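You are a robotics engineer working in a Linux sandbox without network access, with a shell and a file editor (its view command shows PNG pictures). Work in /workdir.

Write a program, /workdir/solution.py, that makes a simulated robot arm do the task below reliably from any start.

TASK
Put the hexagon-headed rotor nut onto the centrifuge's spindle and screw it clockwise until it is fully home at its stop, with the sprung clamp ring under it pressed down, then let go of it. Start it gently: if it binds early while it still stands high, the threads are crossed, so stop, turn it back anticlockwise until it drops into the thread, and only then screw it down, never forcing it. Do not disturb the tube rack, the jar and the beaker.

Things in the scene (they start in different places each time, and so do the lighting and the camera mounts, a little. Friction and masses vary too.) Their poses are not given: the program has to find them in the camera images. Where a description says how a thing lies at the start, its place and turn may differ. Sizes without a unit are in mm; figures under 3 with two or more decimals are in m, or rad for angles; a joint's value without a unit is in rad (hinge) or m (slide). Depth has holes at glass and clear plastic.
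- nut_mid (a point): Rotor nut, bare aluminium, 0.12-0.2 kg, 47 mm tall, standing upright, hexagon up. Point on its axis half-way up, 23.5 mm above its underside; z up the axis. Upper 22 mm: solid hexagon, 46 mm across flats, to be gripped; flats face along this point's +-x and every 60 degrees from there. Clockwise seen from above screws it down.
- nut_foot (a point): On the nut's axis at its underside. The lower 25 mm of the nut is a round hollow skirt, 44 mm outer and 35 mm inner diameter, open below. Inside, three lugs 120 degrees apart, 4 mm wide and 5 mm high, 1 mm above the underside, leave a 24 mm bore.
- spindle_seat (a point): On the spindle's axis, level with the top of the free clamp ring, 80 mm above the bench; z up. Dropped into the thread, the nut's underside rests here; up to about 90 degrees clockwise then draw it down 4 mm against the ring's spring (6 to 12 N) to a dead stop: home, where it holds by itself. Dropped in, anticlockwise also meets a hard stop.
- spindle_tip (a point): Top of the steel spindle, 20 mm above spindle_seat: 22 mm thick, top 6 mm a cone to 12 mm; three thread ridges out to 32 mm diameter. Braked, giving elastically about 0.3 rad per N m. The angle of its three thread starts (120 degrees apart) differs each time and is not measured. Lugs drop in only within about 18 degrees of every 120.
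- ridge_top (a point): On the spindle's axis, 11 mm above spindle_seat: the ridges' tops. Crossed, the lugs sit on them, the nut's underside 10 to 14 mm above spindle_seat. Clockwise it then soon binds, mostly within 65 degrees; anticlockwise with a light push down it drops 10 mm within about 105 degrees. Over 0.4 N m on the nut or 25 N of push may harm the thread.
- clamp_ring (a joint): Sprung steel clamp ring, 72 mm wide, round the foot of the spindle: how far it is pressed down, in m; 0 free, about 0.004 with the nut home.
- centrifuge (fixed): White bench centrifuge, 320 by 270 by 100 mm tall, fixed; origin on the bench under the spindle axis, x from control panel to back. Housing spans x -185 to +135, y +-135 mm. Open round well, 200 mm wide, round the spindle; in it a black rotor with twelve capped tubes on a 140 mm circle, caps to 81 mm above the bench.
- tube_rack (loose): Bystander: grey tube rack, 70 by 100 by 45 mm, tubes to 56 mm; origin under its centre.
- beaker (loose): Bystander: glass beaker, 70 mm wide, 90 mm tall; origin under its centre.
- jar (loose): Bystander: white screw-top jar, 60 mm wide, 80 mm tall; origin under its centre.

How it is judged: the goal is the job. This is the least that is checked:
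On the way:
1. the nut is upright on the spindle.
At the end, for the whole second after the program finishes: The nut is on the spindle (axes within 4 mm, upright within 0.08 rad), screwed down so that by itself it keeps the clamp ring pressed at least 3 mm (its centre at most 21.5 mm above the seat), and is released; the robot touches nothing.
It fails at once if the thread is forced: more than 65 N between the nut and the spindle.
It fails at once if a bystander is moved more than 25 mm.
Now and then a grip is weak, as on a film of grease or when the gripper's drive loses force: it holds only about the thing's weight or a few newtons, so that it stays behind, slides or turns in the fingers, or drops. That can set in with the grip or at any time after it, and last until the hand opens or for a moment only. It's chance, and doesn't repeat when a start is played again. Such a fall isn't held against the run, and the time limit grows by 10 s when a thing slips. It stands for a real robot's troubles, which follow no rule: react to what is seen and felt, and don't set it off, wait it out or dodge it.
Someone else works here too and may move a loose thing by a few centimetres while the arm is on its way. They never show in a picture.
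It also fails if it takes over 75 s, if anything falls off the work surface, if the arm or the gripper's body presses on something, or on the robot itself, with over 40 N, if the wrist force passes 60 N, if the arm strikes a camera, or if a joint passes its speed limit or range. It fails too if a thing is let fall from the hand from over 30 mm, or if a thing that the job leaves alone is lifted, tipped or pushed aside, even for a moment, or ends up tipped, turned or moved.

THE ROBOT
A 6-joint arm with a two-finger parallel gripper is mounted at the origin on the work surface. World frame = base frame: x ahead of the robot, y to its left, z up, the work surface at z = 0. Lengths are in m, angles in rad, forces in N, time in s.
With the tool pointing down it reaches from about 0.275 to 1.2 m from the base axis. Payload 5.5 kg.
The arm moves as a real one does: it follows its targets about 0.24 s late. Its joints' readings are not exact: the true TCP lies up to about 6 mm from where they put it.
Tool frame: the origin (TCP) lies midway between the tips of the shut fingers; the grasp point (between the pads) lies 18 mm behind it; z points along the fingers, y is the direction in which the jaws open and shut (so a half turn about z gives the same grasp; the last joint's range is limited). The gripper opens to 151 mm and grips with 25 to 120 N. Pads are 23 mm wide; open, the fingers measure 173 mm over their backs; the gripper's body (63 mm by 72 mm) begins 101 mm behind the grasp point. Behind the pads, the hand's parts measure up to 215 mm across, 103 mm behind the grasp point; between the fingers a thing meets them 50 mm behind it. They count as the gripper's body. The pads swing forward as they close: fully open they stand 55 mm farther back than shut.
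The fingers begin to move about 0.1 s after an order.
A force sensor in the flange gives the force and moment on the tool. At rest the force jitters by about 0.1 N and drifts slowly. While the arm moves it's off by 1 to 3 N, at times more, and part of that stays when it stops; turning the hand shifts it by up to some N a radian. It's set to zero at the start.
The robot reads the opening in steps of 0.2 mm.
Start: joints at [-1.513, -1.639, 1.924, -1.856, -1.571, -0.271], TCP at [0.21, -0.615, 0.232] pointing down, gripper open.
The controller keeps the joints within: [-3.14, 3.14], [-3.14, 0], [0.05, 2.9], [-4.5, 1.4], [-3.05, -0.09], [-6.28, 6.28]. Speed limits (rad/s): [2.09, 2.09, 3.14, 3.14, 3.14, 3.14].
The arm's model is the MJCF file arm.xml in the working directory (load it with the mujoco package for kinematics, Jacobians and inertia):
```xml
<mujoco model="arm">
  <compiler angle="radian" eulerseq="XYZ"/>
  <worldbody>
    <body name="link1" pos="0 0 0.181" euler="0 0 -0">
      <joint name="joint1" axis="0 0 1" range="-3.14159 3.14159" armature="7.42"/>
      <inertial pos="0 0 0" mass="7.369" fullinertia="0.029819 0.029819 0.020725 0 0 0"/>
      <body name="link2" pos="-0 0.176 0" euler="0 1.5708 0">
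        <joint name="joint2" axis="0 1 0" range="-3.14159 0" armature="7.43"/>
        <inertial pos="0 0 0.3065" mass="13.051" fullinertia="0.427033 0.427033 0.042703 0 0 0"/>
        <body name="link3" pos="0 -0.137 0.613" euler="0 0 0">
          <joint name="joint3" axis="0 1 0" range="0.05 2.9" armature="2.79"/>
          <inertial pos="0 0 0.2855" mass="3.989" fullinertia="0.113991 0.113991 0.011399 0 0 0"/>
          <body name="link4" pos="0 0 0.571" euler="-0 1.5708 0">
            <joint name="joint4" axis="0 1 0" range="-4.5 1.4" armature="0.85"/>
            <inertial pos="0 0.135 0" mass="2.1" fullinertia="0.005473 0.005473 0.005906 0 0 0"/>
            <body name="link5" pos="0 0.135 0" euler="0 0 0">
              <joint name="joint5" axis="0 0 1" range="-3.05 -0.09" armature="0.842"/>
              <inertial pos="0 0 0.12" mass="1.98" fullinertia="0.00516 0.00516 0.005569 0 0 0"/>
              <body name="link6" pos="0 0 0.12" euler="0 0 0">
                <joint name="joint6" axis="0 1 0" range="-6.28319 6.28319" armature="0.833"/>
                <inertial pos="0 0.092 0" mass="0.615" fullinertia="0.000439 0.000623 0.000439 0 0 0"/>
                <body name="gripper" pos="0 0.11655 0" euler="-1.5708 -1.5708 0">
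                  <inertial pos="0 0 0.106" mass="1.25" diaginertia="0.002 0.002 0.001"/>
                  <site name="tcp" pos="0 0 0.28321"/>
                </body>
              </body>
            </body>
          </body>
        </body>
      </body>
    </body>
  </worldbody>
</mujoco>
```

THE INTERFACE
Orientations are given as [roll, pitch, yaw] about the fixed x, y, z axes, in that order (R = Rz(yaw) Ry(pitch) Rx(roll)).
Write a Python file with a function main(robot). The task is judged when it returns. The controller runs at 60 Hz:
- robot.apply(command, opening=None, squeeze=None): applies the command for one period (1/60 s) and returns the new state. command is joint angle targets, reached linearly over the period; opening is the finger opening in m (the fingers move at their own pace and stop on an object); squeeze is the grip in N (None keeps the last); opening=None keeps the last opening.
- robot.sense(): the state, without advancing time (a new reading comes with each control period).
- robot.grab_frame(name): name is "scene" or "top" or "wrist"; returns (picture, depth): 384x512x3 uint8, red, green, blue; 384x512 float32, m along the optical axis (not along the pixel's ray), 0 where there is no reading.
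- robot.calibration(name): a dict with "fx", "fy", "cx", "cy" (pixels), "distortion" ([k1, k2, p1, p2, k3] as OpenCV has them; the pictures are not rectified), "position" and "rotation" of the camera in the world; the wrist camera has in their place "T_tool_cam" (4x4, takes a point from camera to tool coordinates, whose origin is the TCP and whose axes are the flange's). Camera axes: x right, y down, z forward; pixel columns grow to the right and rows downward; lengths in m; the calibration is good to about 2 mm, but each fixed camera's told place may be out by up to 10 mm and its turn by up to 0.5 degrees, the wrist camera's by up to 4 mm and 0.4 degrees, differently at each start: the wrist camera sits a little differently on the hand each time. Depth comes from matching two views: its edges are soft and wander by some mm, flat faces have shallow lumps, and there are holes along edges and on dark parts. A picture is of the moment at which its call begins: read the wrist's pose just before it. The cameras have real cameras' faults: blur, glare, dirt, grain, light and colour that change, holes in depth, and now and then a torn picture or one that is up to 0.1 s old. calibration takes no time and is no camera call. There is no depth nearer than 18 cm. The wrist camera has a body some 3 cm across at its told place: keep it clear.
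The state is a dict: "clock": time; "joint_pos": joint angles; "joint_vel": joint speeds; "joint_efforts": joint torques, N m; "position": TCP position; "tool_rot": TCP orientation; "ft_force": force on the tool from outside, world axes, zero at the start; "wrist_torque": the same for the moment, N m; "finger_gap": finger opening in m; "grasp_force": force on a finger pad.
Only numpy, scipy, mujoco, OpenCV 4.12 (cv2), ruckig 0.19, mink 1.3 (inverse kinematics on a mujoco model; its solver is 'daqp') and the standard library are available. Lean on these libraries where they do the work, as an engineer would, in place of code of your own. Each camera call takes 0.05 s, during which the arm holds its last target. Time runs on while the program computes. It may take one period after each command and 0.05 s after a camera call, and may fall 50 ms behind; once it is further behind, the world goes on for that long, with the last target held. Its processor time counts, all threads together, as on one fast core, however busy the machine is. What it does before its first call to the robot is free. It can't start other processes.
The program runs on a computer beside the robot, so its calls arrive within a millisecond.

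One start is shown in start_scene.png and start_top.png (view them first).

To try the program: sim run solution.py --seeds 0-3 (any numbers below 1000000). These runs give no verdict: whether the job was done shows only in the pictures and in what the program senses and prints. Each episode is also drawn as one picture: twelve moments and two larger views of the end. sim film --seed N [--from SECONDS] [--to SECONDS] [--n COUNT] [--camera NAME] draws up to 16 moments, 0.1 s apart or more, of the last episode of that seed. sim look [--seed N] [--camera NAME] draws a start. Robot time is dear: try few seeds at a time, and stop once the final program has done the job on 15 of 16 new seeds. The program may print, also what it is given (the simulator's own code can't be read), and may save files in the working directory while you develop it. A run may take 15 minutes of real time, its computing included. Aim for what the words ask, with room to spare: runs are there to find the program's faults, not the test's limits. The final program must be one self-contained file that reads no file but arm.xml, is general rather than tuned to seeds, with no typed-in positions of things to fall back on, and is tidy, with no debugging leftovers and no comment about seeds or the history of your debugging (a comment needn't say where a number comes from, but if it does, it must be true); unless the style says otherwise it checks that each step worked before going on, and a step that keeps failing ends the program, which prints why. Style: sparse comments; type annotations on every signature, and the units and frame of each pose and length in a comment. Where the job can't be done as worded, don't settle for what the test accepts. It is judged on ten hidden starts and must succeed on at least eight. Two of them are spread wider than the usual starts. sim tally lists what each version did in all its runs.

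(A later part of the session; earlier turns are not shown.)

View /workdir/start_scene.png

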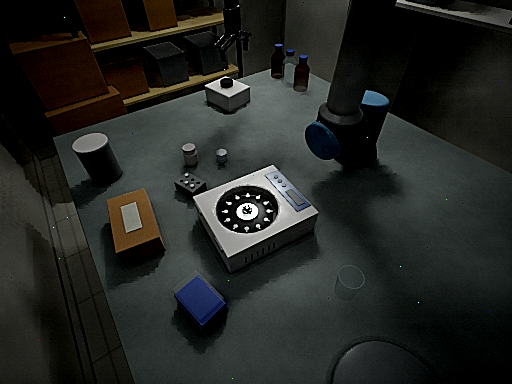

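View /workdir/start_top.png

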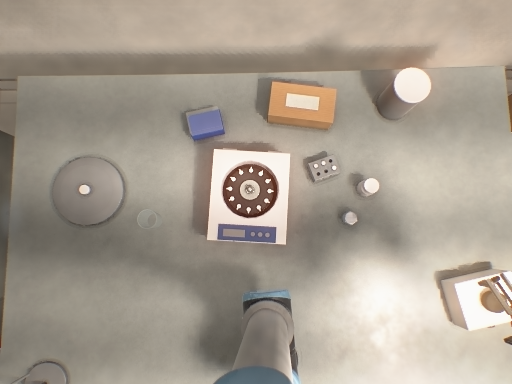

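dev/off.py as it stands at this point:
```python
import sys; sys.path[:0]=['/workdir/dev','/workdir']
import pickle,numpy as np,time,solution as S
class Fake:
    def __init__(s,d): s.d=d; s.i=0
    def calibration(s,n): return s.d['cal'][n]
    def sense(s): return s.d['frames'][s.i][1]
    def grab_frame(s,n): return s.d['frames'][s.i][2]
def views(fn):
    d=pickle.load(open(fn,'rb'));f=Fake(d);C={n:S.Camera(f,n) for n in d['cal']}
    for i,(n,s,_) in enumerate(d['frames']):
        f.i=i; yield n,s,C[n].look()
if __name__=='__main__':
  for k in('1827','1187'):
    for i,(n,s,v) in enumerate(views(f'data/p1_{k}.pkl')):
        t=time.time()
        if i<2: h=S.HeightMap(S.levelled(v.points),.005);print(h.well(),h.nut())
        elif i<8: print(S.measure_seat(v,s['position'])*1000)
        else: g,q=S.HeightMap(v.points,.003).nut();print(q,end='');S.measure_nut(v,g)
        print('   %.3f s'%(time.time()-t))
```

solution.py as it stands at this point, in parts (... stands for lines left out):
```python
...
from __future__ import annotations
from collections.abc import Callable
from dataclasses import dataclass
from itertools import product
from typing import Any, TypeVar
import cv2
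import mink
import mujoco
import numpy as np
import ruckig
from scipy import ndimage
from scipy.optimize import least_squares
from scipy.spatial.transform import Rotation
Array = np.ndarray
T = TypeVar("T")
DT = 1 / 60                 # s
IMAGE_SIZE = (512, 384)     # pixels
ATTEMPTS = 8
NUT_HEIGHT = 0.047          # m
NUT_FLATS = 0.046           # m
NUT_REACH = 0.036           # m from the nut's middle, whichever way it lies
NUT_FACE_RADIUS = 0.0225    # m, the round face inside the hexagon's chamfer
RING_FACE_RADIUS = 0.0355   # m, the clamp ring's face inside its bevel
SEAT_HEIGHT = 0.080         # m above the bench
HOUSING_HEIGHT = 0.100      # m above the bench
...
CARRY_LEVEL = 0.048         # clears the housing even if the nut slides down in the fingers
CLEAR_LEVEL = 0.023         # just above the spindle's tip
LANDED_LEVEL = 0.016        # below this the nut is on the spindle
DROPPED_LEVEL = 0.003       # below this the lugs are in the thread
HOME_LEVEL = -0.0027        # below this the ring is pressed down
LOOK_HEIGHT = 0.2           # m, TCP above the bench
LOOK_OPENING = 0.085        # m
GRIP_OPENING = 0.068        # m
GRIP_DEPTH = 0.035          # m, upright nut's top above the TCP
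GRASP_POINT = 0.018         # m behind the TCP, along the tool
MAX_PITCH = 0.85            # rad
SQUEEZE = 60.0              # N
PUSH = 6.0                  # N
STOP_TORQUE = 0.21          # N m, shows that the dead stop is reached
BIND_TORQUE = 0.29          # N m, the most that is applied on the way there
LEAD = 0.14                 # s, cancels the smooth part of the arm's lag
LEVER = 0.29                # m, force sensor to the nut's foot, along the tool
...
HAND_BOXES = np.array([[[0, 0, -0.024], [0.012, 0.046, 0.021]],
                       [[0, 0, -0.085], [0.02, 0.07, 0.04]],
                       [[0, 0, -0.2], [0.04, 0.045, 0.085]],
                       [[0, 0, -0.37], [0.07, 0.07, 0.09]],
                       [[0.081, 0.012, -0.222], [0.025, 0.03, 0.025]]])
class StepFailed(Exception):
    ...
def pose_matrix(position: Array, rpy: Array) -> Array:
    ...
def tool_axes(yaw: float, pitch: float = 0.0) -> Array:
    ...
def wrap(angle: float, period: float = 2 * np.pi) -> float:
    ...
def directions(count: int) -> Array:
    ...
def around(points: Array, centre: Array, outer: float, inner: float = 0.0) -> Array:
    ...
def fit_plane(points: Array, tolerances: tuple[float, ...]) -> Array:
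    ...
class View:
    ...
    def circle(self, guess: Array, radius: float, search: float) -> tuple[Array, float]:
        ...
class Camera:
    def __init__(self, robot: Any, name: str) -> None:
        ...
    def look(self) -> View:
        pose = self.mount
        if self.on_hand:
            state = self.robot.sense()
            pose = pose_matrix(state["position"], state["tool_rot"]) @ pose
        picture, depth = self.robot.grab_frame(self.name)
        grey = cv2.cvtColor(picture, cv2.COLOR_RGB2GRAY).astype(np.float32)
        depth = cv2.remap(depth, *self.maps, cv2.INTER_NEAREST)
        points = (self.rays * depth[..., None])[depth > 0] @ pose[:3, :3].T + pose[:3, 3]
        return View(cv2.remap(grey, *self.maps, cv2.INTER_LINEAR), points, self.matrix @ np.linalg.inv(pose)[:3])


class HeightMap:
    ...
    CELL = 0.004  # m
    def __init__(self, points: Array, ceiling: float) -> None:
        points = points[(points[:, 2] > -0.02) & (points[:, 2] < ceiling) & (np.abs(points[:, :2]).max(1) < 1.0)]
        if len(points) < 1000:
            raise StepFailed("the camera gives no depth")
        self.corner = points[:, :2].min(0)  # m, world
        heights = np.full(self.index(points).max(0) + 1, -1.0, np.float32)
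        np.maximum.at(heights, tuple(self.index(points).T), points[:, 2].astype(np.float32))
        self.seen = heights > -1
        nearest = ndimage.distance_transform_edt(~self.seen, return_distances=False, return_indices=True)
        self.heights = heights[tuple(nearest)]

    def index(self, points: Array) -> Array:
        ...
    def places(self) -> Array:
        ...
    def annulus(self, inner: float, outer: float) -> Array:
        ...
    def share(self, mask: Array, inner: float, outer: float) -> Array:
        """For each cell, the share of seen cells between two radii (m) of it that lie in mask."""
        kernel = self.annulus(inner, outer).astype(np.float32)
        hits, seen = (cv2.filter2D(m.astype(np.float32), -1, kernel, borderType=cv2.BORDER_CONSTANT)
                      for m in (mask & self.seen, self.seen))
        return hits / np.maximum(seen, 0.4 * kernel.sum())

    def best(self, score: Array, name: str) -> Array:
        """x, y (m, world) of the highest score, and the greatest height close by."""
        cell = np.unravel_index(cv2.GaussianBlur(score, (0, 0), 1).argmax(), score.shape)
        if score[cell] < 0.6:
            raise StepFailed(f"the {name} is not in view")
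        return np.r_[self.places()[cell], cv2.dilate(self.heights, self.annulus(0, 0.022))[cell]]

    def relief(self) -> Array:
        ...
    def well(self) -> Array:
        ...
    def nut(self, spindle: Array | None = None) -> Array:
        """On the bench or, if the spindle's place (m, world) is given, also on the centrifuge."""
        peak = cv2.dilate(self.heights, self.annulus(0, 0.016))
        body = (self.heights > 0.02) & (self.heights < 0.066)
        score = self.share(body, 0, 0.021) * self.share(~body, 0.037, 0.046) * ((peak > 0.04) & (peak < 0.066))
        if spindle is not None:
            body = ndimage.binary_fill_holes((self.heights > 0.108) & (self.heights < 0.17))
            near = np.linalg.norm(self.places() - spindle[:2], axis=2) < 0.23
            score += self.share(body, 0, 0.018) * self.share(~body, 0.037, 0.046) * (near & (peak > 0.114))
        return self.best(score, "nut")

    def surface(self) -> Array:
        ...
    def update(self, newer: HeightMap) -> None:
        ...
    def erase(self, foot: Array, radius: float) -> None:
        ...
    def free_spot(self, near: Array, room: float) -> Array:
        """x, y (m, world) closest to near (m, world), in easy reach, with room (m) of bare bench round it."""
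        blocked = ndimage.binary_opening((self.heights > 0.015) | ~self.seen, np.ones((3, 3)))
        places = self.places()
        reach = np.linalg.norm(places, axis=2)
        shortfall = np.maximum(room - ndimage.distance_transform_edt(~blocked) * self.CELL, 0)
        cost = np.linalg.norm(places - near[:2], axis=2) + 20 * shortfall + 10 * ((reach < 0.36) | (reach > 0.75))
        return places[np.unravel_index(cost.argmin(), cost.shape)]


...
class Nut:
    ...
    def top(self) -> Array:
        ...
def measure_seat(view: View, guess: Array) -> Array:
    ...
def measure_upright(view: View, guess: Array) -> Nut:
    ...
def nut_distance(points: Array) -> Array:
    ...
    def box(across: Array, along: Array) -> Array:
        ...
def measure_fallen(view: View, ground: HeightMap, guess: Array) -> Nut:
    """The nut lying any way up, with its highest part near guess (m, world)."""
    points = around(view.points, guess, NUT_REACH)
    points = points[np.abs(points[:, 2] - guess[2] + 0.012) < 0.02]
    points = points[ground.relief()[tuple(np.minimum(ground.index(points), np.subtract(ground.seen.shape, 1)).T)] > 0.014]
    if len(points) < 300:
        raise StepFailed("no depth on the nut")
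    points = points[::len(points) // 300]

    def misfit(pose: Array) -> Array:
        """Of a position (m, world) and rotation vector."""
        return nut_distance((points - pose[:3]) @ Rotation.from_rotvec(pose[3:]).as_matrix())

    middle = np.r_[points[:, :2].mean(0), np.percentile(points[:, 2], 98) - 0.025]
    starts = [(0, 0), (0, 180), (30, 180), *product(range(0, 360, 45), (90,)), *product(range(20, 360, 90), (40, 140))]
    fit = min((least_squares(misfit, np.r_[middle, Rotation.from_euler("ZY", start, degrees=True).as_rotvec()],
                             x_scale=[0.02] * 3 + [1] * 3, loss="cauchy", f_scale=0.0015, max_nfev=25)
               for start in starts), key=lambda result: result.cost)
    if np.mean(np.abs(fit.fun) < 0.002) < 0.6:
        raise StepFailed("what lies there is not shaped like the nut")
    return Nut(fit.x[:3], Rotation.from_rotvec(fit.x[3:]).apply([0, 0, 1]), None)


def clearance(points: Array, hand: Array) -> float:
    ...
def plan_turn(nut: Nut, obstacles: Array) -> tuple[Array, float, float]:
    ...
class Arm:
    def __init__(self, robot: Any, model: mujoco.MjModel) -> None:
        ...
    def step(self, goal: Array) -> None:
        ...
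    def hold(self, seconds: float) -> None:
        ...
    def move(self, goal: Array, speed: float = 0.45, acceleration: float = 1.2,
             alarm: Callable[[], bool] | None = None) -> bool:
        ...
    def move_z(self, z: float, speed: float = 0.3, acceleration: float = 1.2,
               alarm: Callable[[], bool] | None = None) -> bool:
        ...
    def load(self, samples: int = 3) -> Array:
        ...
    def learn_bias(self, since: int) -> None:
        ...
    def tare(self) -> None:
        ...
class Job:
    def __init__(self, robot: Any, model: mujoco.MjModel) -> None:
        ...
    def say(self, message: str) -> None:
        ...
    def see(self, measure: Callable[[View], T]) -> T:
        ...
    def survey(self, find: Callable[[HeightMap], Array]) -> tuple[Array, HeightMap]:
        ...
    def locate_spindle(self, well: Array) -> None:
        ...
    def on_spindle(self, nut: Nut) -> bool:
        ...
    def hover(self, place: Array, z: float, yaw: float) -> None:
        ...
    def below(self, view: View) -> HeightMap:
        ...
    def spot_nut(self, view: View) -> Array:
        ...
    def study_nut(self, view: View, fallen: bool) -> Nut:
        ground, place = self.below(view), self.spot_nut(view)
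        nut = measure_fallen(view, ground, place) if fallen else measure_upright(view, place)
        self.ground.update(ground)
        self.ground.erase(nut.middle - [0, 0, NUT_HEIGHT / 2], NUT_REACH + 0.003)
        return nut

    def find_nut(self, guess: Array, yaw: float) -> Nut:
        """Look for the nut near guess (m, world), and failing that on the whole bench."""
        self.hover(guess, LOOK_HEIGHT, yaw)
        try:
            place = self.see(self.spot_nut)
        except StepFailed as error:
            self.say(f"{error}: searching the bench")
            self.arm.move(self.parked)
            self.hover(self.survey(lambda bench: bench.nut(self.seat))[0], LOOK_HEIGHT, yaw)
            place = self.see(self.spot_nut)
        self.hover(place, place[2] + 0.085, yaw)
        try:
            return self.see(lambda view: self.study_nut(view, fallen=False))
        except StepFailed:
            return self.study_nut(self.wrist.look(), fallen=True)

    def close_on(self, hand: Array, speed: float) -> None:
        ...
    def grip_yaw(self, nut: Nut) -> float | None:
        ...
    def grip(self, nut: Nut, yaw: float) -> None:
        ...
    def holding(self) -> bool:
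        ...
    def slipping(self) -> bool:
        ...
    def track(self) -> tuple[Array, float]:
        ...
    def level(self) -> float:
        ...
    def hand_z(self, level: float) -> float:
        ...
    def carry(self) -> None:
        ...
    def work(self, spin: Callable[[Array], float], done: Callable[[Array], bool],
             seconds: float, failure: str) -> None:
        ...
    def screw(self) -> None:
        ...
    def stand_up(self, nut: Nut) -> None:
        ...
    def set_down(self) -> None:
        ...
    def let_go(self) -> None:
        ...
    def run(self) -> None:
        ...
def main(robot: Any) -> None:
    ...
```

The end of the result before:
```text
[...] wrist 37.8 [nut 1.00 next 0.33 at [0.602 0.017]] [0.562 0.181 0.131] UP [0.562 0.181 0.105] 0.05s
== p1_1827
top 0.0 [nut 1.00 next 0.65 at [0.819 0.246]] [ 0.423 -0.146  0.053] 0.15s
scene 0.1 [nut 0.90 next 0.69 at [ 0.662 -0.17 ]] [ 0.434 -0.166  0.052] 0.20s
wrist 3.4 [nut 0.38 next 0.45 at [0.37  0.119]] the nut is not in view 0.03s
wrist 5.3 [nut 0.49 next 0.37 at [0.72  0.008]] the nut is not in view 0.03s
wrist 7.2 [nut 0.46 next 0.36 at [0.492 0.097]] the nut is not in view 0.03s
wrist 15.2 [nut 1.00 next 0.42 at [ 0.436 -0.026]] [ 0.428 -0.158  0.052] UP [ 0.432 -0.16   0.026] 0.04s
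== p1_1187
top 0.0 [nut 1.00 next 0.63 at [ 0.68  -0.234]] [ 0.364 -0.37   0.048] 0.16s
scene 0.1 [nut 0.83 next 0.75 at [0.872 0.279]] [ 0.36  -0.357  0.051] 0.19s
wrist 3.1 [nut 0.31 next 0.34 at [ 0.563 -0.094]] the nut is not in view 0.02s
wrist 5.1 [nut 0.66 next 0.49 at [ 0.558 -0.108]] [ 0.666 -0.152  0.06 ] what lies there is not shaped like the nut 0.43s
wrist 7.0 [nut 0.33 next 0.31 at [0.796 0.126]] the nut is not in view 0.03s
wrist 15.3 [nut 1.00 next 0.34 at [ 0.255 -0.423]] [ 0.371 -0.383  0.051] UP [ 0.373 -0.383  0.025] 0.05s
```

```bash
cd /workdir; python - <<'E'
s=open('solution.py').read()
a=s.index('        peak = cv2.dilate(self.heights, self.annulus(0, 0.016))');b=s.index('        return self.best(score, "nut")')
s=s[:a]+'''        # Closing fills the hollow of a nut that lies upside down.
        filled = cv2.morphologyEx(self.heights, cv2.MORPH_CLOSE, self.annulus(0, 0.02))
        score = (self.share((filled > 0.03) & (filled < 0.064), 0, 0.019)
                 * self.share(self.heights < 0.02, 0.037, 0.046))
        if spindle is not None:
            near = np.linalg.norm(self.places() - spindle[:2], axis=2) < 0.23
            score += (self.share((filled > 0.11) & (filled < 0.17), 0, 0.017)
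                      * self.share(self.heights < 0.109, 0.037, 0.046) * near)
'''+s[b:]
s=s.replace('''        return np.r_[self.places()[cell], cv2.dilate(self.heights, self.annulus(0, 0.022))[cell]]''','''        places = self.places()
        near = np.linalg.norm(places - places[cell], axis=2) < 0.024
        return np.r_[places[cell], np.percentile(self.heights[near], 90)]''').replace("and the greatest height close by","and the height (m) of the top there")
open('solution.py','w').write(s)
E
python dev/t.py a_6830 a_0591 a_2129 a_6108 p1_1827 p1_1187 | cut -c1-190
```

```text
== a_6830
top 0.0 [nut 1.00 next 0.91 at [ 0.071 -0.807]] [ 0.335 -0.271  0.049] 0.13s
top 0.1 [nut 1.00 next 0.84 at [0.45  0.157]] [ 0.338 -0.267  0.05 ] 0.13s
wrist 8.4 [nut 0.99 next 0.52 at [ 0.246 -0.263]] [ 0.322 -0.239  0.052] UP [ 0.327 -0.239  0.027] 0.06s
wrist 15.2 [nut 1.00 next 0.42 at [ 0.296 -0.144]] [ 0.324 -0.24   0.052] UP [ 0.328 -0.239  0.027] 0.04s
wrist 23.2 [nut 0.96 next 0.90 at [0.458 0.026]] [ 0.434 -0.078  0.048] FALLEN [ 0.422 -0.079  0.028] [-0.632 -0.775  0.016](array([ 0.43 , -0.069,  0.015,  0.886, -0.75 ]), 0.80511760714385
top 25.4 [nut 0.98 next 0.86 at [-0.064  0.889]] [ 0.42  -0.083  0.045] 0.17s
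wrist 27.5 [nut 0.99 next 0.77 at [ 0.378 -0.   ]] [ 0.418 -0.08   0.05 ] FALLEN [ 0.42  -0.076  0.025] [-0.623 -0.782 -0.016](array([ 0.427, -0.067,  0.012,  0.898, -0.75 ]), 0.836930216429
wrist 28.4 [nut 0.99 next 0.52 at [ 0.372 -0.157]] [ 0.42  -0.081  0.05 ] FALLEN [ 0.42  -0.076  0.026] [-0.6   -0.8   -0.003](array([ 0.428, -0.067,  0.012,  0.927, -0.75 ]), 0.823416533863
wrist 29.7 [nut 0.99 next 0.47 at [ 0.37  -0.165]] [ 0.418 -0.077  0.05 ] FALLEN [ 0.421 -0.076  0.025] [-0.619 -0.785 -0.006](array([ 0.428, -0.066,  0.012,  0.903, -0.75 ]), 0.827251460927
wrist 30.6 [nut 0.99 next 0.61 at [0.374 0.003]] [ 0.418 -0.081  0.05 ] FALLEN [ 0.42  -0.076  0.025] [-0.621 -0.783 -0.005](array([ 0.428, -0.067,  0.012,  0.9  , -0.75 ]), 0.82564339072290
wrist 34.6 [nut 1.00 next 0.83 at [ 0.455 -0.179]] [ 0.419 -0.079  0.05 ] FALLEN [ 0.419 -0.077  0.026] [-0.625 -0.78  -0.011](array([ 0.426, -0.067,  0.012,  0.896, -0.75 ]), 0.831518434035
== a_0591
top 0.0 [nut 1.00 next 0.68 at [0.831 0.171]] [ 0.399 -0.313  0.049] 0.19s
top 0.1 [nut 1.00 next 0.68 at [-0.049  0.818]] [ 0.399 -0.318  0.05 ] 0.14s
wrist 8.8 [nut 0.99 next 0.48 at [ 0.312 -0.305]] [ 0.404 -0.317  0.049] UP [ 0.408 -0.317  0.024] 0.06s
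wrist 18.5 [nut 0.99 next 0.45 at [0.495 0.06 ]] [0.579 0.164 0.13 ] FALLEN [0.577 0.167 0.102] [-0.179  0.308 -0.934](array([ 0.583,  0.157,  0.089, -1.044, -0.75 ]), 0.45649758655023076, 0
top 21.1 [nut 0.86 next 0.78 at [0.814 0.249]] [-0.034  0.889  0.044] 0.15s
wrist 23.7 [nut 1.00 next 0.89 at [0.445 0.179]] [0.581 0.163 0.13 ] FALLEN [0.577 0.166 0.102] [-0.174  0.298 -0.939](array([ 0.581,  0.16 ,  0.085, -1.042, -0.4  ]), 0.8189017452661354, 0.
== a_2129
top 0.0 [nut 1.00 next 0.69 at [0.829 0.213]] [ 0.573 -0.183  0.049] 0.15s
top 0.1 [nut 0.99 next 1.00 at [ 0.053 -0.828]] [ 0.577 -0.18   0.052] 0.17s
wrist 7.7 [nut 1.00 next 0.81 at [ 0.627 -0.259]] [ 0.575 -0.183  0.05 ] UP [ 0.58  -0.179  0.025] 0.05s
wrist 16.5 [nut 0.98 next 0.51 at [ 0.686 -0.223]] [ 0.642 -0.071  0.137] FALLEN [ 0.641 -0.067  0.107] [-0.119 -0.894 -0.433](array([ 0.641, -0.067,  0.098,  1.439,  0.   ]), 0.447687607537
top 18.8 [nut 1.00 next 0.84 at [0.832 0.191]] [ 0.632 -0.069  0.131] 0.17s
wrist 21.4 [nut 1.00 next 0.74 at [0.849 0.162]] [ 0.641 -0.07   0.134] FALLEN [ 0.641 -0.065  0.106] [-0.161 -0.884 -0.439](array([ 0.64 , -0.069,  0.098,  1.39 ,  0.4  ]), 0.85, 0.009) 0.8
== a_6108
top 0.0 [nut 1.00 next 0.64 at [-0.029  0.827]] [ 0.399 -0.305  0.049] 0.17s
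top 0.1 [nut 1.00 next 0.67 at [-0.066  0.803]] [ 0.398 -0.305  0.05 ] 0.17s
wrist 8.7 [nut 0.99 next 0.65 at [ 0.29  -0.302]] [ 0.398 -0.302  0.054] UP [ 0.396 -0.299  0.028] 0.06s
wrist 25.3 [nut 1.00 next 0.55 at [0.496 0.21 ]] [0.564 0.182 0.134] UP [0.562 0.182 0.109] 0.05s
wrist 27.0 [nut 1.00 next 0.29 at [0.565 0.25 ]] [0.561 0.178 0.134] UP [0.563 0.181 0.109] 0.05s
wrist 37.8 [nut 1.00 next 0.74 at [0.414 0.153]] [0.562 0.181 0.13 ] UP [0.562 0.181 0.105] 0.05s
== p1_1827
top 0.0 [nut 1.00 next 0.67 at [0.819 0.238]] [ 0.419 -0.142  0.05 ] 0.17s
scene 0.1 [nut 0.95 next 0.72 at [0.882 0.278]] [ 0.434 -0.166  0.049] 0.24s
wrist 3.4 [nut 0.43 next 0.32 at [0.506 0.183]] the nut is not in view 0.03s
wrist 5.3 [nut 0.64 next 0.25 at [0.704 0.012]] [0.556 0.216 0.137] no depth on the nut 0.04s
wrist 7.2 [nut 0.48 next 0.38 at [0.492 0.097]] the nut is not in view 0.04s
wrist 15.2 [nut 1.00 next 0.53 at [ 0.432 -0.038]] [ 0.432 -0.154  0.051] UP [ 0.432 -0.16   0.026] 0.05s
== p1_1187
top 0.0 [nut 1.00 next 0.81 at [-0.02   0.838]] [ 0.364 -0.366  0.045] 0.17s
scene 0.1 [nut 0.89 next 0.79 at [0.872 0.283]] [ 0.36  -0.357  0.05 ] 0.25s
wrist 3.1 [nut 0.61 next 0.32 at [0.519 0.106]] [0.659 0.082 0.145] no depth on the nut 0.03s
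wrist 5.1 [nut 0.62 next 0.48 at [0.582 0.128]] [ 0.662 -0.156  0.055] what lies there is not shaped like the nut 0.49s
wrist 7.0 [nut 0.26 next 0.26 at [0.544 0.058]] the nut is not in view 0.02s
wrist 15.3 [nut 1.00 next 0.54 at [ 0.263 -0.419]] [ 0.371 -0.383  0.05 ] UP [ 0.373 -0.383  0.025] 0.03s
```

```bash
cd /workdir; python - <<'E'
s=open('solution.py').read()
a=s.index("        # Closing fills the hollow");b=s.index('        return self.best(score, "nut")')
s=s[:a]+'''        heights, places = self.heights, self.places()
        # A nut that lies upside down is tall only at its rim.
        tall = np.minimum(3 * self.share((heights > 0.036) & (heights < 0.064), 0, 0.024), 1)
        score = (tall * self.share((heights > 0.018) & (heights < 0.064), 0, 0.021)
                 * self.share(heights < 0.018, 0.037, 0.046))
        if spindle is not None:
            tall = np.minimum(2 * self.share((heights > 0.109) & (heights < 0.17), 0, 0.026), 1)
            near = np.linalg.norm(places - spindle[:2], axis=2) < 0.23
            score += tall * self.share(heights < 0.109, 0.037, 0.046) * near
'''+s[b:]
s=s.replace("np.maximum(seen, 0.4 * kernel.sum())","np.maximum(seen, 0.65 * kernel.sum())")
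s=s.replace("score[cell] < 0.6:","score[cell] < 0.55:")
open('solution.py','w').write(s)
E
python dev/t.py a_6830 a_0591 a_2129 a_6108 p1_1827 p1_1187 | cut -c1-130
```

```text
== a_6830
top 0.0 [nut 1.00 next 0.59 at [ 0.687 -0.259]] [ 0.335 -0.271  0.049] 0.19s
top 0.1 [nut 1.00 next 0.62 at [ 0.714 -0.187]] [ 0.338 -0.271  0.05 ] 0.18s
wrist 8.4 [nut 0.98 next 0.08 at [ 0.234 -0.263]] [ 0.322 -0.243  0.052] UP [ 0.327 -0.239  0.027] 0.06s
wrist 15.2 [nut 1.00 next 0.06 at [ 0.264 -0.316]] [ 0.324 -0.236  0.052] UP [ 0.328 -0.239  0.027] 0.05s
wrist 23.2 [nut 0.76 next 0.57 at [ 0.43 -0.07]] [0.462 0.026 0.137] no depth on the nut 0.05s
top 25.4 [nut 0.99 next 0.60 at [ 0.716 -0.259]] [ 0.42  -0.083  0.045] 0.19s
wrist 27.5 [nut 0.99 next 0.50 at [0.454 0.076]] [ 0.418 -0.08   0.05 ] FALLEN [ 0.42  -0.076  0.025] [-0.623 -0.782 -0.016](array
wrist 28.4 [nut 0.99 next 0.53 at [0.452 0.075]] [ 0.416 -0.081  0.05 ] FALLEN [ 0.42  -0.076  0.026] [-0.6   -0.8   -0.003](array
wrist 29.7 [nut 0.99 next 0.42 at [0.458 0.079]] [ 0.418 -0.077  0.05 ] FALLEN [ 0.421 -0.076  0.025] [-0.619 -0.785 -0.006](array
wrist 30.6 [nut 0.98 next 0.47 at [0.454 0.075]] [ 0.418 -0.077  0.05 ] FALLEN [ 0.42  -0.076  0.025] [-0.621 -0.783 -0.005](array
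wrist 34.6 [nut 1.00 next 0.34 at [0.471 0.061]] [ 0.419 -0.079  0.05 ] FALLEN [ 0.419 -0.077  0.026] [-0.625 -0.78  -0.011](array
== a_0591
top 0.0 [nut 1.00 next 0.64 at [ 0.675 -0.145]] [ 0.399 -0.317  0.049] 0.19s
top 0.1 [nut 1.00 next 0.66 at [ 0.715 -0.214]] [ 0.399 -0.318  0.05 ] 0.19s
wrist 8.8 [nut 0.99 next 0.07 at [ 0.3   -0.309]] [ 0.404 -0.317  0.049] UP [ 0.408 -0.317  0.024] 0.06s
wrist 18.5 [nut 0.99 next 0.18 at [0.503 0.204]] [0.579 0.164 0.13 ] FALLEN [0.577 0.167 0.102] [-0.179  0.308 -0.934](array([ 0.5
top 21.1 [nut 0.62 next 0.60 at [ 0.678 -0.143]] [ 0.71  -0.211  0.044] 0.20s
wrist 23.7 [nut 1.00 next 0.63 at [0.441 0.175]] [0.581 0.167 0.13 ] FALLEN [0.577 0.166 0.102] [-0.174  0.298 -0.939](array([ 0.5
== a_2129
top 0.0 [nut 1.00 next 0.63 at [ 0.725 -0.263]] [ 0.573 -0.183  0.049] 0.20s
top 0.1 [nut 1.00 next 0.59 at [ 0.717 -0.268]] [ 0.577 -0.184  0.051] 0.19s
wrist 7.7 [nut 1.00 next 0.60 at [ 0.679 -0.255]] [ 0.575 -0.183  0.05 ] UP [ 0.58  -0.179  0.025] 0.05s
wrist 16.5 [nut 1.00 next 0.46 at [ 0.694 -0.215]] [ 0.65  -0.071  0.137] FALLEN [ 0.641 -0.067  0.107] [-0.114 -0.893 -0.435](arr
top 18.8 [nut 1.00 next 0.63 at [ 0.72  -0.269]] [ 0.632 -0.069  0.131] 0.16s
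wrist 21.4 [nut 1.00 next 0.34 at [0.681 0.166]] [ 0.641 -0.07   0.134] FALLEN [ 0.641 -0.065  0.106] [-0.161 -0.884 -0.439](array
== a_6108
top 0.0 [nut 1.00 next 0.60 at [ 0.691 -0.285]] [ 0.395 -0.305  0.049] 0.19s
top 0.1 [nut 1.00 next 0.63 at [ 0.738 -0.285]] [ 0.398 -0.309  0.05 ] 0.19s
wrist 8.7 [nut 0.99 next 0.07 at [ 0.294 -0.306]] [ 0.398 -0.302  0.054] UP [ 0.396 -0.299  0.028] 0.06s
wrist 25.3 [nut 1.00 next 0.27 at [0.484 0.21 ]] [0.564 0.182 0.134] UP [0.562 0.182 0.109] 0.05s
wrist 27.0 [nut 1.00 next 0.21 at [0.605 0.014]] [0.561 0.178 0.134] UP [0.563 0.181 0.109] 0.04s
wrist 37.8 [nut 1.00 next 0.62 at [0.414 0.145]] [0.562 0.181 0.13 ] UP [0.562 0.181 0.105] 0.05s
== p1_1827
top 0.0 [nut 1.00 next 0.60 at [ 0.643 -0.15 ]] [ 0.419 -0.146  0.05 ] 0.20s
scene 0.1 [nut 0.67 next 0.48 at [ 0.442 -0.158]] [ 0.662 -0.166  0.05 ] 0.27s
wrist 3.4 [nut 0.25 next 0.17 at [0.514 0.171]] the nut is not in view 0.04s
wrist 5.3 [nut 0.53 next 0.12 at [ 0.704 -0.   ]] the nut is not in view 0.04s
wrist 7.2 [nut 0.30 next 0.18 at [0.64  0.121]] the nut is not in view 0.04s
wrist 15.2 [nut 0.99 next 0.09 at [ 0.436 -0.03 ]] [ 0.428 -0.154  0.051] UP [ 0.432 -0.16   0.026] 0.06s
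== p1_1187
top 0.0 [nut 1.00 next 0.64 at [ 0.68  -0.234]] [ 0.364 -0.37   0.045] 0.22s
scene 0.1 [nut 0.55 next 0.44 at [ 0.696 -0.193]] the nut is not in view 0.27s
wrist 3.1 [nut 0.25 next 0.18 at [0.531 0.094]] the nut is not in view 0.04s
wrist 5.1 [nut 0.35 next 0.34 at [0.574 0.136]] the nut is not in view 0.04s
wrist 7.0 [nut 0.29 next 0.23 at [0.528 0.046]] the nut is not in view 0.03s
wrist 15.3 [nut 1.00 next 0.05 at [ 0.267 -0.427]] [ 0.371 -0.383  0.05 ] UP [ 0.373 -0.383  0.025] 0.05s
```

```bash
cd /workdir; python - <<'E'
s=open('solution.py').read()
s=s.replace('''        points = (self.rays * depth[..., None])[depth > 0] @''','''        if self.on_hand:
            # Drop the readings that hang in the air between the fingers and what lies behind them.
            square = np.ones((3, 3), np.uint8)
            depth[cv2.dilate(depth, square) - cv2.erode(np.where(depth > 0, depth, np.inf), square) > 0.025] = 0
        points = (self.rays * depth[..., None])[depth > 0] @''')
s=s.replace('''        self.seen = heights > -1
        nearest = ndimage.distance_transform_edt(~self.seen, return_distances=False, return_indices=True)
''','''        self.seen = ndimage.binary_closing(heights > -1, np.ones((2, 2)))
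        nearest = ndimage.distance_transform_edt(heights == -1, return_distances=False, return_indices=True)
''')
s=s.replace("score[cell] < 0.55:","score[cell] < 0.67:")
s=s.replace('''    if np.mean(np.abs(fit.fun) < 0.002) < 0.6:
        raise StepFailed("what lies there is not shaped like the nut")
    return Nut(fit.x[:3], Rotation.from_rotvec(fit.x[3:]).apply([0, 0, 1]), None)''','''    axis = Rotation.from_rotvec(fit.x[3:]).apply([0, 0, 1])
    print("inl %.2f" % np.mean(np.abs(fit.fun) < 0.002), end=" ")
    if np.mean(np.abs(fit.fun) < 0.002) < 0.7 or axis[2] > 0.996:
        raise StepFailed("the nut cannot be made out")
    return Nut(fit.x[:3], axis, None)''')
open('solution.py','w').write(s)
E
python dev/t.py a_6830 a_0591 a_2129 a_6108 p1_1827 p1_1187 | cut -c1-140; sed -i '/print("inl/d' solution.py
```

```text
== a_6830
top 0.0 [nut 1.00 next 0.57 at [ 0.679 -0.255]] [ 0.335 -0.271  0.049] 0.23s
top 0.1 [nut 1.00 next 0.63 at [0.458 0.161]] [ 0.338 -0.271  0.05 ] 0.21s
wrist 8.4 [nut 1.00 next 0.00 at [ 0.218 -0.243]] [ 0.322 -0.239  0.052] UP [ 0.327 -0.239  0.027] 0.07s
wrist 15.2 [nut 1.00 next 0.00 at [ 0.308 -0.148]] [ 0.324 -0.236  0.052] UP [ 0.328 -0.239  0.027] 0.05s
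wrist 23.2 [nut 0.59 next 0.29 at [0.462 0.03 ]] the nut is not in view 0.05s
top 25.4 [nut 0.99 next 0.60 at [ 0.716 -0.191]] [ 0.42  -0.083  0.045] 0.22s
wrist 27.5 [nut 0.99 next 0.50 at [0.454 0.076]] [ 0.418 -0.076  0.05 ] inl 0.98 FALLEN [ 0.42  -0.076  0.026] [-0.63  -0.777 -0.01 ](array(
wrist 28.4 [nut 1.00 next 0.53 at [0.452 0.075]] [ 0.42  -0.077  0.05 ] inl 0.98 FALLEN [ 0.421 -0.076  0.026] [-0.597 -0.802 -0.   ](array(
wrist 29.7 [nut 0.99 next 0.41 at [0.458 0.079]] [ 0.418 -0.077  0.05 ] inl 0.98 FALLEN [ 0.42  -0.076  0.025] [-0.607 -0.795 -0.014](array(
wrist 30.6 [nut 0.99 next 0.47 at [0.454 0.075]] [ 0.418 -0.077  0.05 ] inl 0.98 FALLEN [ 0.42  -0.076  0.026] [-0.617 -0.787 -0.006](array(
wrist 34.6 [nut 1.00 next 0.34 at [0.471 0.061]] [ 0.415 -0.079  0.05 ] inl 0.97 FALLEN [ 0.419 -0.076  0.025] [-0.625 -0.78  -0.017](array(
== a_0591
top 0.0 [nut 1.00 next 0.62 at [ 0.679 -0.145]] [ 0.399 -0.317  0.049] 0.19s
top 0.1 [nut 1.00 next 0.60 at [ 0.715 -0.21 ]] [ 0.399 -0.318  0.05 ] 0.19s
wrist 8.8 [nut 0.99 next 0.04 at [ 0.596 -0.409]] [ 0.404 -0.317  0.049] UP [ 0.408 -0.317  0.024] 0.06s
wrist 18.5 [nut 1.00 next 0.01 at [0.687 0.076]] [0.579 0.164 0.13 ] inl 0.90 FALLEN [0.577 0.167 0.102] [-0.175  0.301 -0.937](array([ 0.58
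top 21.1 [nut 0.60 next 0.62 at [ 0.594 -0.459]] the nut is not in view 0.19s
wrist 23.7 [nut 1.00 next 0.31 at [0.433 0.175]] [0.581 0.167 0.13 ] inl 0.94 FALLEN [0.577 0.167 0.102] [-0.169  0.308 -0.936](array([ 0.58
== a_2129
top 0.0 [nut 1.00 next 0.65 at [ 0.725 -0.271]] [ 0.573 -0.183  0.049] 0.20s
top 0.1 [nut 1.00 next 0.60 at [ 0.721 -0.268]] [ 0.577 -0.184  0.051] 0.20s
wrist 7.7 [nut 1.00 next 0.60 at [ 0.679 -0.255]] [ 0.575 -0.183  0.05 ] UP [ 0.58  -0.179  0.025] 0.06s
wrist 16.5 [nut 0.99 next 0.43 at [ 0.694 -0.215]] [ 0.65  -0.075  0.136] inl 0.95 FALLEN [ 0.641 -0.067  0.106] [-0.115 -0.893 -0.435](arra
top 18.8 [nut 1.00 next 0.62 at [ 0.716 -0.265]] [ 0.632 -0.069  0.131] 0.21s
wrist 21.4 [nut 1.00 next 0.31 at [0.845 0.166]] [ 0.641 -0.07   0.134] inl 0.95 FALLEN [ 0.641 -0.065  0.106] [-0.161 -0.884 -0.439](array(
== a_6108
top 0.0 [nut 1.00 next 0.58 at [ 0.735 -0.213]] [ 0.395 -0.305  0.049] 0.20s
top 0.1 [nut 1.00 next 0.59 at [ 0.69  -0.277]] [ 0.398 -0.305  0.05 ] 0.20s
wrist 8.7 [nut 1.00 next 0.05 at [ 0.59  -0.394]] [ 0.394 -0.302  0.054] UP [ 0.396 -0.299  0.029] 0.05s
wrist 25.3 [nut 1.00 next 0.08 at [0.592 0.114]] [0.56  0.182 0.134] UP [0.562 0.182 0.109] 0.06s
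wrist 27.0 [nut 1.00 next 0.03 at [0.55 0.25]] [0.562 0.178 0.134] UP [0.563 0.181 0.109] 0.06s
wrist 37.8 [nut 1.00 next 0.62 at [0.412 0.149]] [0.56  0.181 0.13 ] UP [0.562 0.181 0.105] 0.06s
== p1_1827
top 0.0 [nut 1.00 next 0.60 at [ 0.623 -0.214]] [ 0.419 -0.142  0.05 ] 0.20s
scene 0.1 [nut 0.91 next 0.65 at [ 0.662 -0.162]] [ 0.438 -0.162  0.049] 0.30s
wrist 3.4 [nut 0.12 next 0.02 at [0.654 0.187]] the nut is not in view 0.04s
wrist 5.3 [nut 0.04 next 0.00 at [0.693 0.184]] the nut is not in view 0.04s
wrist 7.2 [nut 0.15 next 0.04 at [0.488 0.104]] the nut is not in view 0.04s
wrist 15.2 [nut 1.00 next 0.04 at [ 0.608 -0.002]] [ 0.432 -0.158  0.051] UP [ 0.432 -0.16   0.026] 0.06s
== p1_1187
top 0.0 [nut 1.00 next 0.59 at [ 0.676 -0.23 ]] [ 0.364 -0.37   0.045] 0.20s
scene 0.1 [nut 0.89 next 0.55 at [0.872 0.283]] [ 0.36  -0.357  0.05 ] 0.29s
wrist 3.1 [nut 0.06 next 0.02 at [0.659 0.15 ]] the nut is not in view 0.04s
wrist 5.1 [nut 0.35 next 0.04 at [0.554 0.144]] the nut is not in view 0.04s
wrist 7.0 [nut 0.06 next 0.02 at [0.648 0.042]] the nut is not in view 0.04s
wrist 15.3 [nut 1.00 next 0.00 at [ 0.355 -0.259]] [ 0.371 -0.379  0.05 ] UP [ 0.373 -0.383  0.025] 0.06s
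```

```bash
cd /workdir; python - <<'E'
s=open('solution.py').read()
s=s.replace("< 0.002) < 0.7 or","< 0.002) < 0.75 or")
s=s.replace('''            tall = np.minimum(2 * self.share((heights > 0.109) & (heights < 0.17), 0, 0.026), 1)
''','''            above = heights - spindle[2] > 0.029  # higher than any part of the centrifuge
            tall = np.minimum(2 * self.share(above & (heights < 0.17), 0, 0.026), 1)
''').replace("self.share(heights < 0.109, 0.037, 0.046)","self.share(~above, 0.037, 0.046)")
a=s.index('    def find_nut(');b=s.index('        self.hover(place, place[2] + 0.085, yaw)')
s=s[:a]+'''    def search(self, guess: Array, yaw: float) -> Array:
        """Rough place (m, world) of the nut: near guess (m, world), in the well, or anywhere on the bench."""
        # The hand hides what lies behind it, so it stands back from the well.
        for place in (guess, self.seat - 0.06 * tool_axes(yaw)[:, 0]):
            self.hover(place, LOOK_HEIGHT, yaw)
            try:
                return self.see(self.spot_nut)
            except StepFailed as error:
                self.say(f"{error}: searching on")
        self.arm.move(self.parked)
        self.hover(self.survey(lambda bench: bench.nut(self.seat))[0], LOOK_HEIGHT, yaw)
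        return self.see(self.spot_nut)

    def find_nut(self, guess: Array, yaw: float) -> Nut:
        """Measure the nut, last known near guess (m, world), with the hand at yaw (rad, world)."""
        place = self.search(guess, yaw)
'''+s[b:]
open('solution.py','w').write(s)
E
cat > dev/kin.py <<'E'
from off import *
import mujoco,copy
from scipy.spatial.transform import Rotation as Ro
m=mujoco.MjModel.from_xml_path('arm.xml');dd=mujoco.MjData(m)
d=pickle.load(open('data/a_6830.pkl','rb'))
class K(Fake):
    def __init__(s): s.d=d;s.i=0;s.q=d['frames'][0][1]['joint_pos'].copy();s.f=s.q.copy();s.t=0;s.V=[];s.Q=[]
    def sense(s):
        dd.qpos[:]=s.q;mujoco.mj_kinematics(m,dd)
        return dict(clock=s.t,joint_pos=s.q.copy(),position=dd.site_xpos[0].copy(),tool_rot=Ro.from_matrix(dd.site_xmat[0].reshape(3,3)).as_euler('xyz'),ft_force=np.zeros(3),wrist_torque=np.zeros(3),finger_gap=.046,grasp_force=60)
    def apply(s,q,**k):
        s.f+=(q-s.f)*.11;v=(s.f-s.q)*.3;s.q=s.q+v;s.V.append(v*60);s.Q.append(s.q);s.t+=1/60;return s.sense()
rng=np.random.default_rng(0);np.set_printoptions(precision=2,suppress=True)
for it in range(30):
    r=K();j=S.Job(r,m);j.say=lambda x:None;w,j.ground=j.survey(S.HeightMap.well);g,_=j.survey(S.HeightMap.nut);j.ground.erase(np.r_[g[:2],0],.045);j.seat=np.r_[w[:2],.08]
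    a=rng.uniform(0,6.28);ax=np.array([np.cos(a),np.sin(a),0.]) if it%3 else np.array([0.01,0,-1.])
    p=np.r_[rng.uniform(.3,.55),rng.uniform(-.3,-.05),.023] if it%2 else np.r_[w[:2]+.055*S.directions(12)[it%12],.104]
    j.hover(p,p[2]+.11,0.);t=r.t;r.V=[]
    try:
        j.stand_up(S.Nut(p,ax,None));e=j.arm.goal.copy();j.let_go();j.hover(e,.2,0.)
        Q=np.array(r.Q);print(p,ax,'end',e,'%.1fs'%(r.t-t),(np.abs(r.V)/[2.09,2.09,3.14,3.14,3.14,3.14]).max(0),'q3 %.2f q4 %.2f..%.2f q6 %.1f'%(Q[:,2].max(),Q[:,3].min(),Q[:,3].max(),abs(Q[:,5]).max()))
    except S.StepFailed as e: print(p,ax,e)
E
python dev/kin.py
```

```text
[0.66 0.13 0.1 ] [ 0.01  0.   -1.  ] end [ 0.51 -0.17  0.02  0.79 -0.81] 13.7s [0.4  0.33 0.25 0.27 0.22 0.62] q3 2.50 q4 -2.04..-1.16 q6 2.3
[ 0.31 -0.3   0.02] [-0.12  0.99  0.  ] end [ 0.31 -0.3   0.01 -1.45  0.  ] 10.1s [0.01 0.18 0.14 0.24 0.   0.64] q3 2.54 q4 -2.27..-1.79 q6 1.2
[0.63 0.18 0.1 ] [ 0.38 -0.92  0.  ] end [ 0.51 -0.17  0.02  0.39 -0.82] 14.3s [0.33 0.27 0.15 0.37 0.23 0.61] q3 2.72 q4 -2.31..-1.49 q6 2.0
[ 0.45 -0.12  0.02] [ 0.01  0.   -1.  ] end [ 0.46 -0.17  0.02  0.52 -0.82] 14.7s [0.34 0.27 0.13 0.28 0.23 0.62] q3 2.67 q4 -2.05..-1.33 q6 2.3
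[0.58 0.18 0.1 ] [-0.96 -0.27  0.  ] no room for the fingers round the nut
[ 0.5  -0.3   0.02] [ 0.92 -0.4   0.  ] end [ 0.51 -0.29  0.02  0.37 -0.82] 13.9s [0.27 0.26 0.17 0.27 0.23 0.42] q3 2.56 q4 -2.30..-1.26 q6 2.0
[0.55 0.13 0.1 ] [ 0.01  0.   -1.  ] end [ 0.51 -0.17  0.02  0.79 -0.81] 13.7s [0.38 0.27 0.18 0.24 0.22 0.62] q3 2.50 q4 -2.04..-1.25 q6 2.3
[ 0.48 -0.26  0.02] [0.98 0.21 0.  ] end [ 0.5  -0.25  0.02  0.21 -0.82] 12.7s [0.32 0.32 0.16 0.4  0.23 0.3 ] q3 2.73 q4 -2.48..-1.57 q6 1.9
[0.58 0.08 0.1 ] [ 0.65 -0.76  0.  ] end [ 0.5  -0.17  0.02  0.71 -0.82] 14.3s [0.29 0.21 0.13 0.22 0.22 0.58] q3 2.54 q4 -2.05..-1.34 q6 2.3
[ 0.37 -0.19  0.02] [ 0.01  0.   -1.  ] end [ 0.38 -0.19  0.02  0.79 -0.81] 14.0s [0.34 0.29 0.14 0.22 0.2  0.63] q3 2.54 q4 -1.93..-1.40 q6 2.6
[0.63 0.08 0.1 ] [0.98 0.18 0.  ] end [ 0.5  -0.17  0.02  0.18 -0.4 ] 11.8s [0.28 0.24 0.23 0.33 0.21 0.25] q3 2.62 q4 -2.63..-1.81 q6 1.2
[ 0.47 -0.14  0.02] [0.71 0.7  0.  ] end [ 0.48 -0.17  0.02 -2.36  0.82] 15.9s [0.3  0.25 0.09 0.2  0.22 0.66] q3 2.52 q4 -1.99..-1.64 q6 2.4
[0.66 0.13 0.1 ] [ 0.01  0.   -1.  ] end [ 0.51 -0.17  0.02  0.79 -0.81] 13.7s [0.4  0.33 0.25 0.27 0.22 0.62] q3 2.50 q4 -2.04..-1.16 q6 2.3
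[ 0.55 -0.05  0.02] [-0.74  0.67  0.  ] no room for the fingers round the nut
[0.63 0.18 0.1 ] [-0.4  -0.92  0.  ] end [ 0.49 -0.18  0.02  0.38  0.82] 14.4s [0.23 0.27 0.13 0.15 0.23 0.66] q3 2.39 q4 -2.32..-1.51 q6 1.7
[ 0.47 -0.2   0.02] [ 0.01  0.   -1.  ] end [ 0.48 -0.2   0.02  0.79 -0.81] 14.0s [0.28 0.27 0.16 0.25 0.22 0.62] q3 2.47 q4 -2.01..-1.35 q6 2.4
[0.58 0.18 0.1 ] [0.66 0.75 0.  ] end [0.32 0.38 0.02 0.85 0.  ] 11.6s [0.28 0.17 0.13 0.22 0.   0.58] q3 2.42 q4 -2.27..-1.77 q6 0.8
[ 0.43 -0.22  0.02] [-0.18 -0.98  0.  ] end [ 0.42 -0.23  0.02  0.6   0.82] 14.6s [0.26 0.28 0.12 0.2  0.21 0.66] q3 2.30 q4 -1.99..-1.41 q6 2.7
[0.55 0.13 0.1 ] [ 0.01  0.   -1.  ] end [ 0.51 -0.17  0.02  0.79 -0.81] 13.7s [0.38 0.27 0.18 0.24 0.22 0.62] q3 2.50 q4 -2.04..-1.25 q6 2.3
[ 0.53 -0.21  0.02] [ 0.77 -0.64  0.  ] end [ 0.5  -0.22  0.02 -1.48 -0.82] 14.7s [0.24 0.29 0.17 0.3  0.24 0.66] q3 2.56 q4 -3.09..-1.25 q6 1.2
[0.58 0.08 0.1 ] [-0.9  -0.43  0.  ] end [ 0.49 -0.18  0.02  0.45  0.82] 13.6s [0.32 0.26 0.19 0.27 0.25 0.42] q3 2.74 q4 -2.84..-1.54 q6 1.1
[ 0.45 -0.22  0.02] [ 0.01  0.   -1.  ] end [ 0.46 -0.21  0.02  0.79 -0.81] 14.0s [0.29 0.27 0.15 0.25 0.21 0.62] q3 2.48 q4 -2.00..-1.38 q6 2.4
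[0.63 0.08 0.1 ] [-0.78  0.63  0.  ] end [ 0.5  -0.16  0.02 -1.47  0.82] 14.3s [0.42 0.25 0.15 0.36 0.2  0.61] q3 2.48 q4 -3.10..-1.48 q6 0.9
[ 0.36 -0.14  0.02] [ 0.77 -0.64  0.  ] end [ 0.38 -0.16  0.02  0.88 -0.82] 14.7s [0.34 0.31 0.1  0.16 0.19 0.67] q3 2.53 q4 -1.87..-1.31 q6 2.6
[0.66 0.13 0.1 ] [ 0.01  0.   -1.  ] end [ 0.51 -0.17  0.02  0.79 -0.81] 13.7s [0.4  0.33 0.25 0.27 0.22 0.62] q3 2.50 q4 -2.04..-1.16 q6 2.3
[ 0.5  -0.24  0.02] [ 0.49 -0.87  0.  ] end [ 0.49 -0.25  0.02 -1.84 -0.82] 15.0s [0.24 0.26 0.16 0.23 0.23 0.66] q3 2.39 q4 -2.59..-1.28 q6 1.7
[0.63 0.18 0.1 ] [ 0.71 -0.7   0.  ] no room for the fingers round the nut
[ 0.38 -0.26  0.02] [ 0.01  0.   -1.  ] end [ 0.39 -0.25  0.02  0.79 -0.81] 14.0s [0.29 0.28 0.14 0.24 0.2  0.62] q3 2.44 q4 -1.97..-1.43 q6 2.6
[0.58 0.18 0.1 ] [-0.95  0.31  0.  ] end [0.3  0.38 0.02 0.47 0.82] 13.6s [0.23 0.28 0.17 0.42 0.17 0.41] q3 2.61 q4 -3.26..-1.36 q6 0.5
[ 0.36 -0.29  0.02] [ 0.28 -0.96  0.  ] end [ 0.35 -0.3   0.02 -2.07 -0.82] 15.2s [0.29 0.28 0.14 0.27 0.23 0.67] q3 2.52 q4 -2.56..-1.31 q6 1.8
```

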